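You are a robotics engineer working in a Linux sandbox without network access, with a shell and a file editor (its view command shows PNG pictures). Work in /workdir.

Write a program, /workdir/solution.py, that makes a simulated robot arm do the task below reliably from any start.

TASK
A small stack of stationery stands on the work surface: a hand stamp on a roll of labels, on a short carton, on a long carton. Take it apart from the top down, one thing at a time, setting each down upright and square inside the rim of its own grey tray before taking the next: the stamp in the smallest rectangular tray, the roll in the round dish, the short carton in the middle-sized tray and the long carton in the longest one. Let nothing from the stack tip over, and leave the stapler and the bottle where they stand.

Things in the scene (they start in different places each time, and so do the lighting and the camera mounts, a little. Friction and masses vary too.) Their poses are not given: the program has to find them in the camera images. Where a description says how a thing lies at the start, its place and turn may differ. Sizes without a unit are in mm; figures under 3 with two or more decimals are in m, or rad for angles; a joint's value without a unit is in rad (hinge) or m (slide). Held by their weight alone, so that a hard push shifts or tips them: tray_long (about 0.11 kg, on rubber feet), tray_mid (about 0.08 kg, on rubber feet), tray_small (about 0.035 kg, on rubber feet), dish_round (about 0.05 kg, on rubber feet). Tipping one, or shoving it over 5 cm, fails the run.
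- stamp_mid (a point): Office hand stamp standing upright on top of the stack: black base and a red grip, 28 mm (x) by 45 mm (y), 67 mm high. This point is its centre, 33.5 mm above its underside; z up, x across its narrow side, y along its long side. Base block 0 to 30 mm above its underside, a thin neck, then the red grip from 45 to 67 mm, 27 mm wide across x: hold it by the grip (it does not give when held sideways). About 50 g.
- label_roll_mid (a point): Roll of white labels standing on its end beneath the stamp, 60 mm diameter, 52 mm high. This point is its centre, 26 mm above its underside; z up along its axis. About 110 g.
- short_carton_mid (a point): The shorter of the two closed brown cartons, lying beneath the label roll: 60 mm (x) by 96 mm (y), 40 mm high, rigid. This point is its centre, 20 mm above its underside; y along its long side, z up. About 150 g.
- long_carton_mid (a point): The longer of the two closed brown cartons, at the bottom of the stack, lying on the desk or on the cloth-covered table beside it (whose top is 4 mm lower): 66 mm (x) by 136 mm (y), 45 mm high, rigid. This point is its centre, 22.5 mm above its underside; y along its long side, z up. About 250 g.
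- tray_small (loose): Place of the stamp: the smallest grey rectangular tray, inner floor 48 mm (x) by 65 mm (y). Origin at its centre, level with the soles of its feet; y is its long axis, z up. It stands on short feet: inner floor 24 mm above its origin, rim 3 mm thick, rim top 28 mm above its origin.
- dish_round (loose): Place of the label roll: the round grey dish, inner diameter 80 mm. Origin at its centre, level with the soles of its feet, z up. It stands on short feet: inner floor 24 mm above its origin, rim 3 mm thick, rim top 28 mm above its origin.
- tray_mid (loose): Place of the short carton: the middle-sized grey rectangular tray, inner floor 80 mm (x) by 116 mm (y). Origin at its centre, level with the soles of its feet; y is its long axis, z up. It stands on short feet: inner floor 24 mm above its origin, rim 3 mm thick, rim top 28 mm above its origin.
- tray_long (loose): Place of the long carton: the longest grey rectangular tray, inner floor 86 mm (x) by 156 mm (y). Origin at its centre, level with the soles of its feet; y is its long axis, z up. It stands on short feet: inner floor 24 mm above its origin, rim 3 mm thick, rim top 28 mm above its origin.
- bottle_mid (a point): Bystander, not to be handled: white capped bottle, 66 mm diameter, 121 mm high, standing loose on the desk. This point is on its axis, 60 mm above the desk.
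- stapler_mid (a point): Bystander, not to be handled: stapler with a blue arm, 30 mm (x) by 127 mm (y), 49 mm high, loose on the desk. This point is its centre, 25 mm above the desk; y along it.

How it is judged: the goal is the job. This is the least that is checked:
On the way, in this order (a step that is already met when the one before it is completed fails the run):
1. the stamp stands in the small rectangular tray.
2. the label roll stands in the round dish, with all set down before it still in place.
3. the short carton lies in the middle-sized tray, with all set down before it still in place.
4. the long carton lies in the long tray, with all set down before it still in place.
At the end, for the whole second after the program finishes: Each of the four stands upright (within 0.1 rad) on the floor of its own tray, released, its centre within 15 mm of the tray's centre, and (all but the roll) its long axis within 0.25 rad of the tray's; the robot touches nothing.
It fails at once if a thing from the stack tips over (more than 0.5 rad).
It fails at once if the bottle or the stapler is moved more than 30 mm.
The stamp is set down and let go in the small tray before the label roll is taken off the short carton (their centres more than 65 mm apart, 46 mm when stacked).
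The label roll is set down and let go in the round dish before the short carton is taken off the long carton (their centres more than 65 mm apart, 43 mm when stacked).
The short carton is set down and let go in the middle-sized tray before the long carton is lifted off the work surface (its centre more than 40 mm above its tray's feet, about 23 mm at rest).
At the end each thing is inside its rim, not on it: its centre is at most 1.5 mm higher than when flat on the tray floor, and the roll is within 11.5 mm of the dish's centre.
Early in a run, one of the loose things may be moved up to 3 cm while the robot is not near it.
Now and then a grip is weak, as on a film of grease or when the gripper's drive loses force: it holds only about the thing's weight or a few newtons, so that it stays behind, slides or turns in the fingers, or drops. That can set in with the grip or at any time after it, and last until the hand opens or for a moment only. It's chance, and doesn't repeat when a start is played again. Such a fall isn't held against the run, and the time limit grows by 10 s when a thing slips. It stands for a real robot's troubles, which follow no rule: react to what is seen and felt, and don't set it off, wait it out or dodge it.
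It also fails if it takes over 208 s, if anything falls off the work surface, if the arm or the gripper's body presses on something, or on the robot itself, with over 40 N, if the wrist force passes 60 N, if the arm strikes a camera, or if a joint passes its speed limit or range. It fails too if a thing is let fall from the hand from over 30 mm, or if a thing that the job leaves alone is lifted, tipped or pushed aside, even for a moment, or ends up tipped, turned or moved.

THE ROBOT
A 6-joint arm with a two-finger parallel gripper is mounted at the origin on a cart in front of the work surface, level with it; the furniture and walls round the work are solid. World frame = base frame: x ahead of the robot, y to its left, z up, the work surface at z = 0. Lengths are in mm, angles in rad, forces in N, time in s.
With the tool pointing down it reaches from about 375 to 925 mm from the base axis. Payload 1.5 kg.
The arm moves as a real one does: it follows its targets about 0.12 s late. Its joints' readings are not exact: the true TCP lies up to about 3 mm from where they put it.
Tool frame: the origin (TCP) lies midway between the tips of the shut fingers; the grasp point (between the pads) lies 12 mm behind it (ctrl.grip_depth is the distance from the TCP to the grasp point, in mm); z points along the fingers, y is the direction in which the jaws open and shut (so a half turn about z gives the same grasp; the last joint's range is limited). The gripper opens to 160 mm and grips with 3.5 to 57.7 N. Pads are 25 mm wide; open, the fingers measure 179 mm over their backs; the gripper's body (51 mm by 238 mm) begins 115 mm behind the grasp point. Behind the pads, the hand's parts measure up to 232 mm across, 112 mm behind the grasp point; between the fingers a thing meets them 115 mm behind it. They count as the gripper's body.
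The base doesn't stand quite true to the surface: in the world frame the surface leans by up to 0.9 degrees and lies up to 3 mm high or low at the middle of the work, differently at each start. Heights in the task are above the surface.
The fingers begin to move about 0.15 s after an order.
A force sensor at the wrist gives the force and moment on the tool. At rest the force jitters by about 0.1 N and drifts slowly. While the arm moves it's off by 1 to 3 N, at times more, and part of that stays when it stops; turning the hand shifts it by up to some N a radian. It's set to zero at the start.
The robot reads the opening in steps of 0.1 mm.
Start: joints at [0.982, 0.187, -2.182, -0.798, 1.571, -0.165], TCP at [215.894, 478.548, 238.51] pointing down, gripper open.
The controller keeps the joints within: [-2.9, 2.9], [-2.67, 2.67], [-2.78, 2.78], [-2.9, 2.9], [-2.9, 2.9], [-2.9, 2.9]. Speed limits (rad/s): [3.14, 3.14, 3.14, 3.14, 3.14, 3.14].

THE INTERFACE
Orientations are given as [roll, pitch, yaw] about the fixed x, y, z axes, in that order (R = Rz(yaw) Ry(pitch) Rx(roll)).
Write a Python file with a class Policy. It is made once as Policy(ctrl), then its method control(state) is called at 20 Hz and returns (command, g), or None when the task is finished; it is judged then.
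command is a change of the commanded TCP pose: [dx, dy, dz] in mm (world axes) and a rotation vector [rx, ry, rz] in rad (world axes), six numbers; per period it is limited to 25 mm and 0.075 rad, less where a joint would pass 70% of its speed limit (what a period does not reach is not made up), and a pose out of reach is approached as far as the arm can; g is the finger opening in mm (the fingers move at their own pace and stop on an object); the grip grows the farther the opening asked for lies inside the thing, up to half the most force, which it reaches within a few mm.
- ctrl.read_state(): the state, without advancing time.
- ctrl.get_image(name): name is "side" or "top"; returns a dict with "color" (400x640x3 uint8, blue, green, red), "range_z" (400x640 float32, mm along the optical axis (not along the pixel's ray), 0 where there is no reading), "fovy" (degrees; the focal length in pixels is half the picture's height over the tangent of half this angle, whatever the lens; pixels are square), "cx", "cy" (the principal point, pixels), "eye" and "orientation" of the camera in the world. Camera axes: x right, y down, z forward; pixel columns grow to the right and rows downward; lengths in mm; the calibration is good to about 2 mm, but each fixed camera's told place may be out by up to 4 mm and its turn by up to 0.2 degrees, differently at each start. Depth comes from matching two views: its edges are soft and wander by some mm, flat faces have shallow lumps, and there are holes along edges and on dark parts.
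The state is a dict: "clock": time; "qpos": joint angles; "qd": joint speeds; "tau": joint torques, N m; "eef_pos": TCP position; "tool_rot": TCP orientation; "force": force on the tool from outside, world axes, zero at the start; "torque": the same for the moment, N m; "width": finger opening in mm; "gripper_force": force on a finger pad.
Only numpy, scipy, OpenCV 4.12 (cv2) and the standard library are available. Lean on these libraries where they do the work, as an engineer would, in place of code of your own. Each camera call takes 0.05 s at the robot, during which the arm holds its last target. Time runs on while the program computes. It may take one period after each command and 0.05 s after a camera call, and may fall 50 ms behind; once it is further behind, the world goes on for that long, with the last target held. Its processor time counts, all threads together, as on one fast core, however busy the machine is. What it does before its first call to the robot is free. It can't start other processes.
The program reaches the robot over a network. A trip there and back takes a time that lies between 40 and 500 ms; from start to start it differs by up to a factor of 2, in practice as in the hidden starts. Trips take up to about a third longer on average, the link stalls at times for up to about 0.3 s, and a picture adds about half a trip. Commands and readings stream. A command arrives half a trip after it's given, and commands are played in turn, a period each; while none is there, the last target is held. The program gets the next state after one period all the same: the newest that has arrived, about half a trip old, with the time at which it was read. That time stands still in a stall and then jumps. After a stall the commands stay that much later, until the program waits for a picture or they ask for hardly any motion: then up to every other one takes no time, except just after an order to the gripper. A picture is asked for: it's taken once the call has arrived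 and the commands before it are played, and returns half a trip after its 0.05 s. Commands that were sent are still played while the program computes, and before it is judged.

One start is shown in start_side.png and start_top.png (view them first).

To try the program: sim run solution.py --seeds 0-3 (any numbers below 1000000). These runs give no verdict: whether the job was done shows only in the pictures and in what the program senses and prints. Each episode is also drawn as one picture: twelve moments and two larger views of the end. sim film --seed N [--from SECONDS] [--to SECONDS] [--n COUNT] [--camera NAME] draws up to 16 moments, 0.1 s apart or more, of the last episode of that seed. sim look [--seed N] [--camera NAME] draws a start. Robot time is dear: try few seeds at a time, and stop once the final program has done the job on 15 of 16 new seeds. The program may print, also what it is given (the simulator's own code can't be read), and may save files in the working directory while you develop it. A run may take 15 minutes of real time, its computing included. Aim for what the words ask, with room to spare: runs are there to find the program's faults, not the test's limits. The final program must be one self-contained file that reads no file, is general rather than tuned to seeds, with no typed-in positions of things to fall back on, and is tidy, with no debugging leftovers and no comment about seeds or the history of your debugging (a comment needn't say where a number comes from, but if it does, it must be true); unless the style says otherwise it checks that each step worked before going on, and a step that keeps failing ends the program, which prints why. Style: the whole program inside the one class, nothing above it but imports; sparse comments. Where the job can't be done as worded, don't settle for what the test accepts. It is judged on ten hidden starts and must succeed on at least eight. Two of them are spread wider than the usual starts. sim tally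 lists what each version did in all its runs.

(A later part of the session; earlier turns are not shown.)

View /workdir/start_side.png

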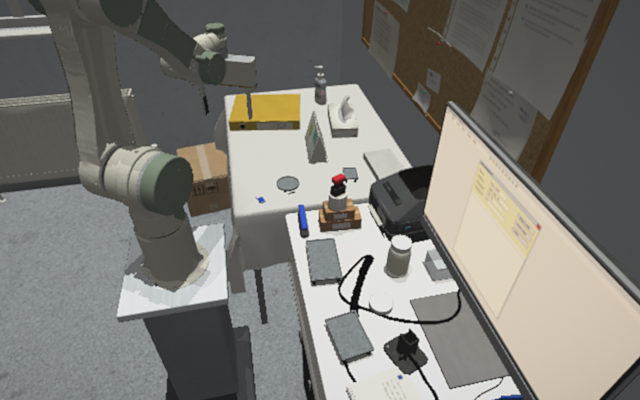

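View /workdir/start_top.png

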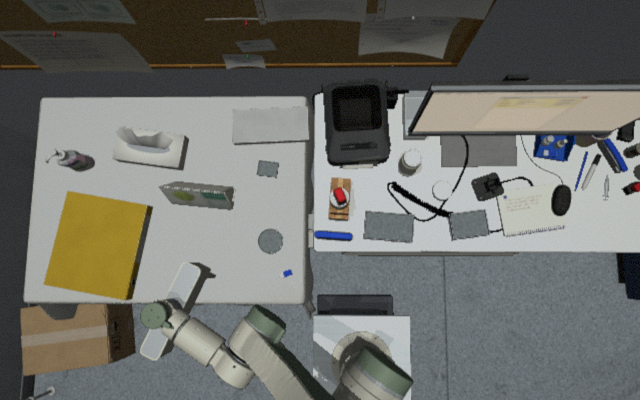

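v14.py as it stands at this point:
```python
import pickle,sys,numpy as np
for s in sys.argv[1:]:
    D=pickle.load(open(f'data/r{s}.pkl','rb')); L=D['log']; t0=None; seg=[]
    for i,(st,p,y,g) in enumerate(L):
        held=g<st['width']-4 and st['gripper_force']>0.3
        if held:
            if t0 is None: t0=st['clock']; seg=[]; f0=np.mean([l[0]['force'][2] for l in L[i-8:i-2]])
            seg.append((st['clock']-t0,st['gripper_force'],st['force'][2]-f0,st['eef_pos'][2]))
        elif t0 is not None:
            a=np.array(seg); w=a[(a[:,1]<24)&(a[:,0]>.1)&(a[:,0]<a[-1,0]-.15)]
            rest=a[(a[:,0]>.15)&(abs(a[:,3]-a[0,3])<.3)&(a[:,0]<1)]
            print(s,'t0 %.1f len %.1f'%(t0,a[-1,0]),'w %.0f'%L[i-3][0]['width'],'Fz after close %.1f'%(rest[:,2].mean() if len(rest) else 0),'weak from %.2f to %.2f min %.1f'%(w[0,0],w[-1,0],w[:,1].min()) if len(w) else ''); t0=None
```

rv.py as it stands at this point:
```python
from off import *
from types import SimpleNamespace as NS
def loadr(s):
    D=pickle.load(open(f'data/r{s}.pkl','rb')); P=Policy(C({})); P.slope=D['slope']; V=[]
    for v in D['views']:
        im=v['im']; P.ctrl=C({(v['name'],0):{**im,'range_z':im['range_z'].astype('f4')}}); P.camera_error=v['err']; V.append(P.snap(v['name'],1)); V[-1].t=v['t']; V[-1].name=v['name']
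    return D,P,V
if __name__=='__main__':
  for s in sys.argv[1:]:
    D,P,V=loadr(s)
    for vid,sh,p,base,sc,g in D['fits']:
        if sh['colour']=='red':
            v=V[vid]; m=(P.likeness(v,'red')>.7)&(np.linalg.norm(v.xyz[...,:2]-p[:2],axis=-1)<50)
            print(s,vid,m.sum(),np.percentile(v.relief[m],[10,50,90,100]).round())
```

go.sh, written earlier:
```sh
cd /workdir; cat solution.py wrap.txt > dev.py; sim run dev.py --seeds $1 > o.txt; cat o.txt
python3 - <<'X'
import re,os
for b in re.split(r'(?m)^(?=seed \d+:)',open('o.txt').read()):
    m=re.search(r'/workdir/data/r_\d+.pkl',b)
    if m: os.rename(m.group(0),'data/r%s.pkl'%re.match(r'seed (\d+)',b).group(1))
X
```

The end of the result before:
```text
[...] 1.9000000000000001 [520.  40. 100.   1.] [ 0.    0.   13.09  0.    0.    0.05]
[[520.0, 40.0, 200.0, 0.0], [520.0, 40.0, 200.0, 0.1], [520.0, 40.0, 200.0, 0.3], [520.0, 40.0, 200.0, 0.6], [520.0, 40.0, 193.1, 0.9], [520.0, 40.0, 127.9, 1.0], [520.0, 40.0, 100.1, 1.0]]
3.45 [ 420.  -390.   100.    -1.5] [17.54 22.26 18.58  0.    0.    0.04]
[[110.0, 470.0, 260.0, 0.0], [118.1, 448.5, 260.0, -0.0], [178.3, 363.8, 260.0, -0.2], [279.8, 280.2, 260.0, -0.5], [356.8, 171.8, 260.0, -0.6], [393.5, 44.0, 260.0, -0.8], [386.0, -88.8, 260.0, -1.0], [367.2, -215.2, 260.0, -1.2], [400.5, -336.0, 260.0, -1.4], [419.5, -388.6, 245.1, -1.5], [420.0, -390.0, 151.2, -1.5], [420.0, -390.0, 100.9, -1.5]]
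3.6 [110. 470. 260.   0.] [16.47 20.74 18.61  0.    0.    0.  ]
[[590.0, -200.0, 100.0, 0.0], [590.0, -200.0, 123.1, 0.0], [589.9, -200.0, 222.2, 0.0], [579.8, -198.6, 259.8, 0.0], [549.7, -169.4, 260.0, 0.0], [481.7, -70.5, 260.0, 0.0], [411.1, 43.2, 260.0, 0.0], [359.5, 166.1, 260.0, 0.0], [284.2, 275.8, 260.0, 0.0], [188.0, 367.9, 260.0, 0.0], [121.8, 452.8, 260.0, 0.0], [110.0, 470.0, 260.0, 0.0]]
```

```bash
cd /workdir; cp wrap.txt wrap0.txt; cat >> wrap.txt <<'E'
    def carry(s,thing,tray,plan):
        s.dropped=getattr(s,'dropped',set()); gen=super().carry(thing,tray,plan); start=s.pos.copy(); left=None
        while True:
            try: c=next(gen)
            except StopIteration as e: s.opening=plan.span-8; return e.value
            d=np.linalg.norm((plan.place-start)[:2])
            if thing.name not in s.dropped and thing.name in ('label roll','short carton','long carton') and np.linalg.norm((s.pos-start)[:2])>0.45*d:
                s.dropped.add(thing.name); left=7; s.opening=plan.span+6; print(s.T(),'FORCED DROP',s.pos.round())
            if left is not None:
                left-=1
                if left==0: s.opening=plan.span-8
            yield c
E
bash go.sh 9-10 | grep -v hand; cp wrap0.txt wrap.txt
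```

```text
seed 9: ran (52.1 s, 0.93 s of it while the program computed)
  peaks (forces smoothed over 0.04 s; joint_speed as a share of its limit): {'wrist_N': 6.94, 'joint_speed': 0.44}
  printed:
       2.9 cal [5.3 1.1 0. ] 0.55
       5.8   find stamp ([502.5, 251.0, -0.08], 137, 0.65, 1.0, 135)
       5.8   plan room 35 span 27 tip 43 yaws -0.08 1.30 [ 518. -160.   66.]
      26.3   down dz 3.7 w 27.5 gf 27.3 peak 4.6 end 3.8
      31.6   find stamp ([519.86, -159.85, 1.15], 24, 0.84, 1.11, 22)
      31.6   offset [ 1.  -1.1] turn -0.16
    stamp: in its tray, 6.2 mm from the rim
      31.6   find label roll ([502.0, 251.0, 0.0], 85, 0.7, 0.92, 84)
      31.6   plan room 41 span 60 tip 18 yaws 1.31 1.31 [ 450. -312.   43.]
      43.0 FORCED DROP [478.  -8. 142.]
    label roll: slipped out of the fingers
      49.5   find label roll None
      49.5   find label roll None
    Stopped: the label roll is nowhere to be seen upright
    /workdir/data/r_1799222844233160589.pkl
seed 10: ran (56.14 s, 0.88 s of it while the program computed)
  peaks (forces smoothed over 0.04 s; joint_speed as a share of its limit): {'wrist_N': 7.03, 'joint_speed': 0.4}
  printed:
       3.1 cal [0.6 0.  0. ] 0.52
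       6.5   find stamp ([543.67, -5.67, 1.03], 137, 0.72, 0.92, 140)
       6.5   plan room 78 span 27 tip 43 yaws 1.03 1.50 [444. 292.  66.]
      30.2   down dz -3.2 w 26.6 gf 21.4 peak 2.4 end 0.2
      34.7   find stamp ([444.19, 290.9, 1.52], 24, 0.62, 0.92, 22)
      34.7   offset [-0.6  0.3] turn 0.02
    stamp: in its tray, 9.7 mm from the rim
      34.7   find label roll ([542.5, -5.67, 0.0], 85, 0.74, 0.85, 89)
      34.7   plan room 33 span 60 tip 18 yaws 1.57 1.57 [626. 280.  40.]
      47.0 FORCED DROP [581. 127. 162.]
    label roll: slipped out of the fingers
      53.1   find label roll None
      53.1   find label roll None
    Stopped: the label roll is nowhere to be seen upright
    /workdir/data/r_1799222832563784820.pkl
seed 9 drawn, picture: /workdir/pics/film_42_9.png
seed 10 drawn, picture: /workdir/pics/film_42_10.png
2 run
```

View /workdir/pics/film_42_9.png

View /workdir/pics/film_42_10.png

```bash
cd /workdir; python3 v14.py 9 10; python3 - <<'E'
from rv import *
for s,a,b in((10,14,31),(9,13,17)):
  D,P,V=loadr(s)
  for st,p,y,g in D['log'][::5]:
    if a<st['clock']<b: print('%.2f'%st['clock'],st['eef_pos'].round(),st['force'].round(1),st['torque'].round(2),round(st['width'],1),round(st['gripper_force'],1))
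E
```

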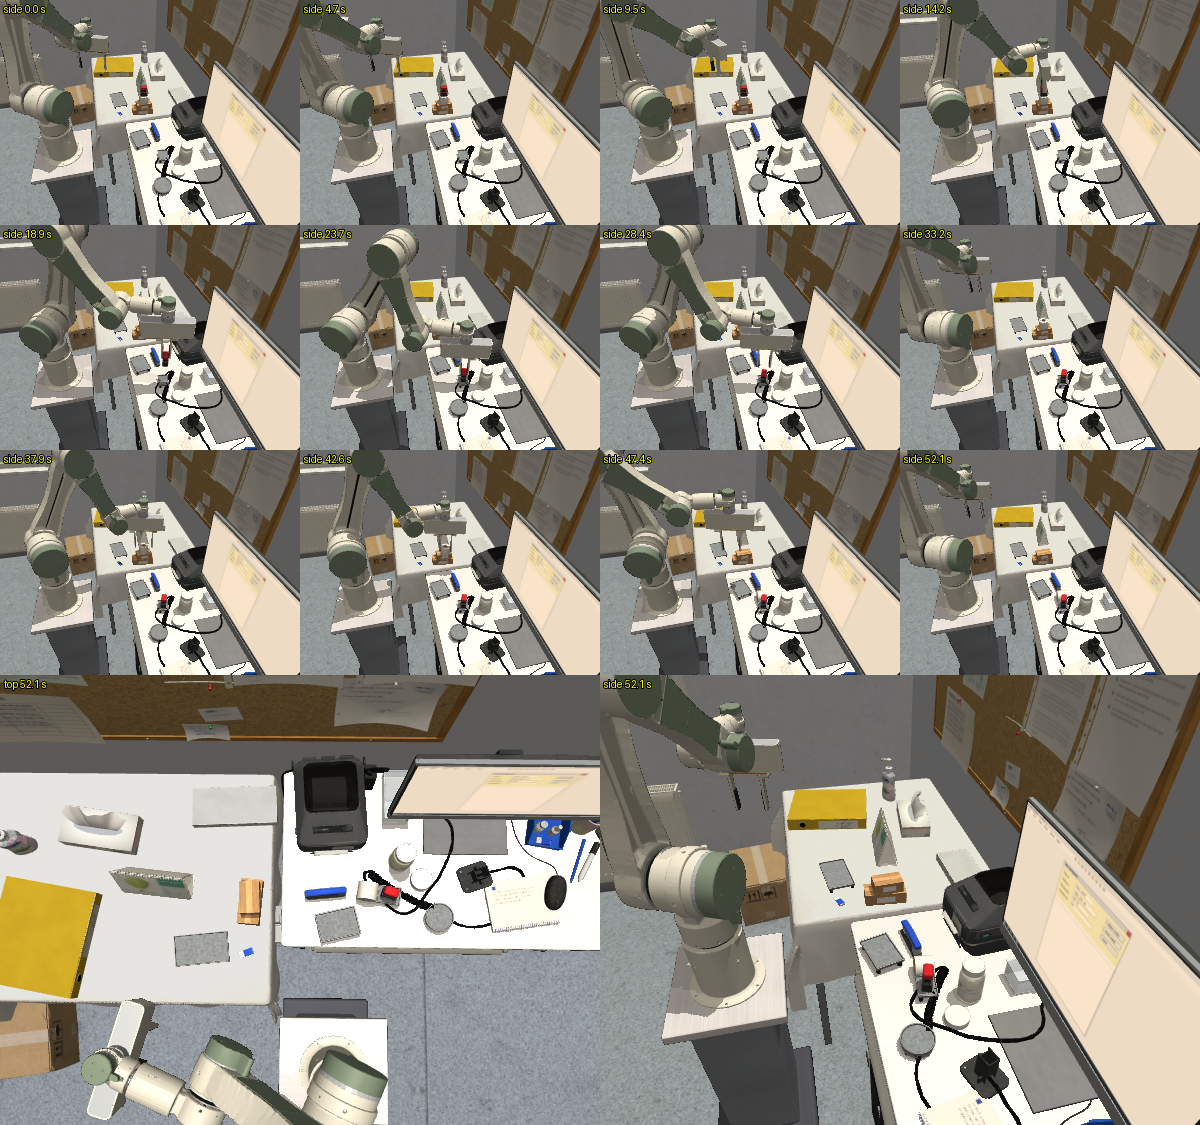

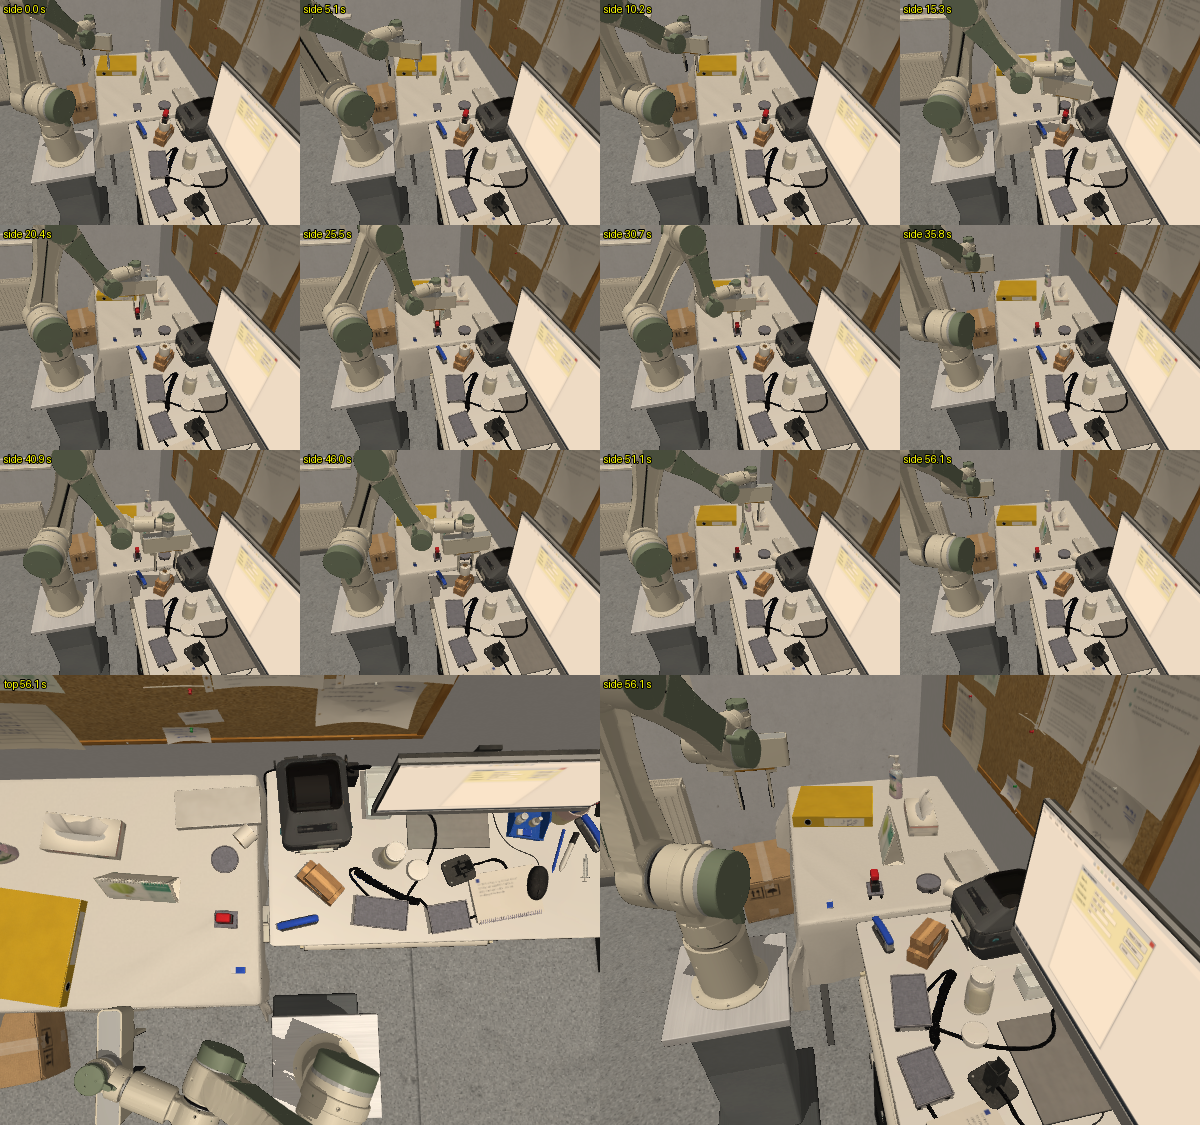

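```text
9 t0 14.4 len 11.7 w 27 Fz after close -0.1 
9 t0 39.6 len 3.3 w 60 Fz after close -0.4 
9 t0 43.3 len 0.0 w 60 Fz after close 0.0 
10 t0 15.9 len 14.2 w 27 Fz after close -0.2 weak from 6.15 to 14.01 min 21.4
10 t0 43.6 len 3.4 w 60 Fz after close 0.4 
10 t0 47.3 len 0.1 w 60 Fz after close 0.0 
14.22 [543.  -6. 198.] [-0.2 -0.1 -0.2] [ 0.01 -0.01 -0.  ] 63.1 0.0
14.44 [543.  -6. 192.] [-0.2  0.1 -0.2] [-0.  0.  0.] 63.1 0.0
15.12 [543.  -6. 177.] [ 0.5 -0.1  0.2] [-0.   -0.02 -0.  ] 63.1 0.0
15.39 [543.  -6. 177.] [ 0.   0.  -0.2] [-0.    0.   -0.01] 63.1 0.0
16.07 [543.  -6. 177.] [ 0.1 -0.3 -0.2] [ 0.01 -0.03 -0.  ] 26.4 28.8
16.31 [543.  -6. 177.] [-0.  -0.  -0.3] [ 0.02 -0.02 -0.  ] 26.4 28.8
16.56 [543.  -6. 177.] [-0.  -0.1 -0.2] [ 0.01 -0.03  0.  ] 26.4 28.8
16.82 [542.  -6. 178.] [ 0.2  0.1 -1.1] [ 0.01 -0.01  0.01] 26.4 28.8
17.47 [543.  -6. 210.] [ 0.2 -0.4 -0.7] [ 0.02 -0.01 -0.02] 26.4 28.8
17.72 [543.  -6. 210.] [-0.2 -0.1 -1. ] [ 0.01 -0.    0.  ] 26.4 28.8
18.45 [543.  -6. 210.] [-0.2 -0.1 -0.7] [ 0.01  0.01 -0.  ] 26.4 28.8
18.70 [543.  -5. 210.] [ 0.4 -0.9 -0.9] [-0.05 -0.04  0.  ] 26.4 28.8
18.95 [534.  23. 210.] [ 0.5 -1.3 -0.2] [-0.06 -0.02  0.01] 26.4 28.8
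19.18 [515.  79. 210.] [-0.7  0.  -1.5] [0.02 0.02 0.  ] 26.4 28.8
19.42 [496. 137. 210.] [ 0.1 -0.1  0. ] [ 0.   -0.02 -0.  ] 26.4 28.8
19.69 [473. 204. 210.] [ 0.2  0.5 -0.3] [ 0.02  0.02 -0.02] 26.4 28.8
19.94 [455. 260. 210.] [-0.5 -0.3 -0.8] [ 0.09  0.05 -0.01] 26.4 28.8
20.16 [445. 289. 208.] [-0.8  1.  -0.6] [ 0.07  0.08 -0.  ] 26.4 28.8
20.45 [446. 293. 161.] [-0.2 -1.3  0. ] [ 0.01  0.   -0.03] 26.4 28.8
21.09 [445. 292.  99.] [-0.3 -0.1 -0.7] [ 0.03  0.   -0.01] 26.4 28.8
21.75 [445. 292.  99.] [-0.1 -0.4 -0.8] [ 0.01  0.   -0.02] 26.4 28.8
21.96 [445. 292.  99.] [-0.1 -0.4 -0.5] [ 0.    0.02 -0.02] 26.4 28.8
22.25 [443. 290.  98.] [-0.2 -0.4 -0.8] [ 0.01  0.02 -0.02] 26.6 21.4
22.49 [443. 290.  98.] [ 0.  -0.2 -0.6] [-0.    0.01  0.  ] 26.6 21.4
22.74 [444. 290.  98.] [ 0.3 -0.4 -0.6] [-0.01  0.   -0.01] 26.6 21.4
22.98 [443. 290.  96.] [-0.1 -0.  -0.5] [-0.01 -0.   -0.01] 26.6 21.4
23.23 [443. 290.  94.] [-0.1 -0.2 -0.6] [ 0.01  0.   -0.  ] 26.6 21.4
23.49 [443. 290.  91.] [-0.2 -0.4 -0.6] [ 0.02  0.   -0.03] 26.6 21.4
23.73 [443. 290.  89.] [ 0.2  0.  -0.8] [-0.01 -0.02 -0.  ] 26.6 21.4
24.00 [443. 290.  87.] [-0.1 -0.1 -0.5] [-0.   -0.   -0.02] 26.6 21.4
24.23 [443. 290.  86.] [-0.1 -0.2 -0.6] [ 0.02  0.01 -0.01] 26.6 21.4
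24.50 [443. 290.  83.] [-0.2 -0.4 -0.5] [ 0.01 -0.   -0.  ] 26.6 21.4
24.75 [443. 290.  81.] [ 0.1 -0.3 -0.6] [ 0.01 -0.01  0.  ] 26.6 21.4
25.00 [443. 290.  79.] [-0.3 -0.2 -0.6] [ 0.   -0.   -0.01] 26.6 21.4
25.21 [443. 290.  78.] [-0.5 -0.3 -0.7] [-0.   -0.   -0.01] 26.6 21.4
25.49 [443. 290.  75.] [-0.1 -0.1 -0.3] [ 0.    0.   -0.01] 26.6 21.4
25.76 [443. 290.  73.] [-0.4 -0.5 -0.8] [ 0.02 -0.   -0.01] 26.6 21.4
25.97 [443. 290.  73.] [-0.1 -0.1 -0.7] [ 0.   -0.01 -0.  ] 26.6 21.4
26.24 [443. 290.  72.] [-0.1 -0.1 -0.9] [ 0.01  0.   -0.01] 26.6 21.4
26.50 [443. 290.  71.] [-0.1 -0.3 -0.6] [-0.   -0.   -0.01] 26.6 21.4
26.73 [443. 290.  71.] [ 0.  -0.3 -0.6] [ 0.01  0.   -0.01] 26.6 21.4
27.00 [443. 290.  70.] [-0.2 -0.1 -0.8] [-0.01  0.01 -0.01] 26.6 21.4
27.23 [443. 290.  69.] [-0.1 -0.2 -0.3] [-0.   -0.01 -0.02] 26.6 21.4
27.50 [443. 290.  68.] [-0.2 -0.2 -0.6] [-0.    0.01 -0.01] 26.6 21.4
27.74 [443. 290.  68.] [ 0.  -0.2 -0.5] [ 0. -0. -0.] 26.6 21.4
27.93 [443. 290.  67.] [ 0.2 -0.2 -0.6] [0.01 0.   0.  ] 26.6 21.4
28.23 [443. 290.  66.] [-0.  -0.4 -0.5] [-0. -0.  0.] 26.6 21.4
28.48 [443. 290.  66.] [-0.  -0.1 -0.5] [ 0.    0.01 -0.01] 26.6 21.4
28.73 [443. 290.  65.] [-0.1 -0.  -0.7] [ 0.01  0.01 -0.02] 26.6 21.4
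28.97 [443. 290.  65.] [-0.1 -0.1 -0.7] [ 0.01  0.01 -0.01] 26.6 21.4
29.15 [443. 290.  64.] [-0.1 -0.3 -0.6] [ 0.    0.   -0.03] 26.6 21.4
29.91 [443. 290.  63.] [-0.3 -0.3 -0.7] [ 0.01 -0.   -0.02] 26.6 21.4
30.17 [443. 290.  63.] [-0.2 -0.4 -0.6] [ 0.01  0.   -0.02] 26.6 21.4
30.80 [443. 290.  64.] [-0.2 -0.4  0.1] [ 0.01  0.   -0.  ] 48.5 0.0
13.08 [501. 251. 187.] [-0.6 -0.3 -0.2] [0.   0.01 0.01] 63.1 0.0
13.62 [501. 251. 176.] [-0.6 -0.5 -0.1] [-0.   -0.01  0.02] 63.1 0.0
13.88 [501. 251. 176.] [-0.6 -0.7 -0.4] [-0.02  0.01  0.01] 63.1 0.0
14.45 [501. 251. 176.] [-0.7 -0.8 -0.2] [-0.03  0.02  0.03] 27.5 27.3
14.72 [501. 251. 176.] [-0.6 -1.  -0.4] [0.01 0.02 0.02] 27.5 27.3
14.97 [501. 251. 176.] [-0.5 -0.9 -0.4] [0.   0.01 0.02] 27.5 27.3
15.22 [500. 251. 177.] [-0.4 -0.8 -1. ] [-0.01 -0.    0.02] 27.5 27.3
15.46 [502. 251. 196.] [-0.7 -1.1 -1.2] [-0.01 -0.    0.03] 27.5 27.3
16.03 [501. 251. 209.] [-0.7 -0.6 -0.8] [-0.01  0.01  0.  ] 27.5 27.3
16.72 [501. 251. 209.] [-0.8 -0.6 -0.8] [-0.    0.01  0.03] 27.5 27.3
16.97 [502. 250. 209.] [-0.7  0.2 -1. ] [0.08 0.   0.02] 27.5 27.3
```

```bash
cd /workdir; cat > v17.py <<'E'
from rv import *
def mom(P,v,pose,base):
    G=np.moveaxis(np.mgrid[-36:36.1:.5,-36:36.1:.5],0,-1); z=np.full(G.shape[:2],base+67)
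    c=P.sample(v,v.colour/v.white,G+pose[:2],z); r=c[...,2]-c[...,1]*1.0
    top=np.percentile(r,93); w=np.clip((r/top-.45)/.35,0,1)
    m=cv2.moments(w.astype('f4')); a=.5*np.arctan2(2*m['mu11'],m['mu02']-m['mu20'])
    return np.r_[pose[:2]+np.array([m['m01'],m['m10']])/m['m00']*.5-36,a],w,r/top
o=[];o2=[]
wr=lambda a:(a+np.pi/2)%np.pi-np.pi/2
for s in (2,3,4,5,6,7,8,9,10):
    D,P,V=loadr(s); F=[f for f in D['fits'] if f[1]['colour']=='red'][:2]; L=D['log']
    held=[l for l in L if 24<l[0]['width']<30 and l[0]['gripper_force']>20]; y0,y1=held[len(held)//8][0]['tool_rot'][2],held[-1][0]['tool_rot'][2]; y0=held[0][0]['tool_rot'][2]
    out=[]
    for k,(vid,sh,p,base,sc,g) in enumerate(F):
        q,w,r=mom(P,V[vid],p,base); out.append('fit %.2f mom %.2f d %s'%(wr(p[2]-(y0,y1)[k]),wr(q[2]-(y0,y1)[k]),(q-p)[:2].round(1)))
        if k==0: o.append(draw(P,V[vid],NS(**sh),p,base,72,3.5)[:250,:250]); o2.append(cv2.cvtColor(cv2.resize(np.clip(r[::-1,::-1]*230,0,255).astype('u1'),(250,250)),cv2.COLOR_GRAY2BGR))
    print(s,'w %.1f'%held[-5][0]['width'],' | '.join(out))
cv2.imwrite('pics/z.png',np.vstack([np.hstack(o),np.hstack(o2)]))
E
python3 v17.py
```

View /workdir/pics/z.png

```text
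2 w 26.4 fit -0.00 mom -0.18 d [-0.1 -0.2] | fit 0.00 mom 0.00 d [-0.7  1.3]
3 w 26.4 fit -0.00 mom -0.01 d [-0.1  0.2] | fit -0.00 mom -0.01 d [-0.2 -0.1]
4 w 26.4 fit -0.00 mom -0.03 d [-0.2  0.5] | fit -0.00 mom -0.01 d [-0.1 -0.3]
5 w 26.4 fit -0.00 mom 0.10 d [-0.7 -1.9] | fit 0.05 mom 0.02 d [-0.6 -1.6]
6 w 27.0 fit -0.00 mom 0.05 d [-1.  -0.9] | fit 0.07 mom 0.05 d [ 0.3 -0.3]
7 w 27.0 fit -0.00 mom -0.06 d [-0.7 -0. ] | fit -0.05 mom -0.01 d [-1.1  0. ]
8 w 26.4 fit -0.00 mom -0.03 d [-0.6  0.8] | fit -0.02 mom 0.02 d [-0.7  0.6]
9 w 27.5 fit 0.00 mom -0.07 d [-0.1 -0.4] | fit -0.16 mom -0.10 d [-1.   0.7]
10 w 26.6 fit 0.00 mom -0.02 d [ 0.4 -0.2] | fit 0.02 mom 0.00 d [-0.1 -0.3]
```

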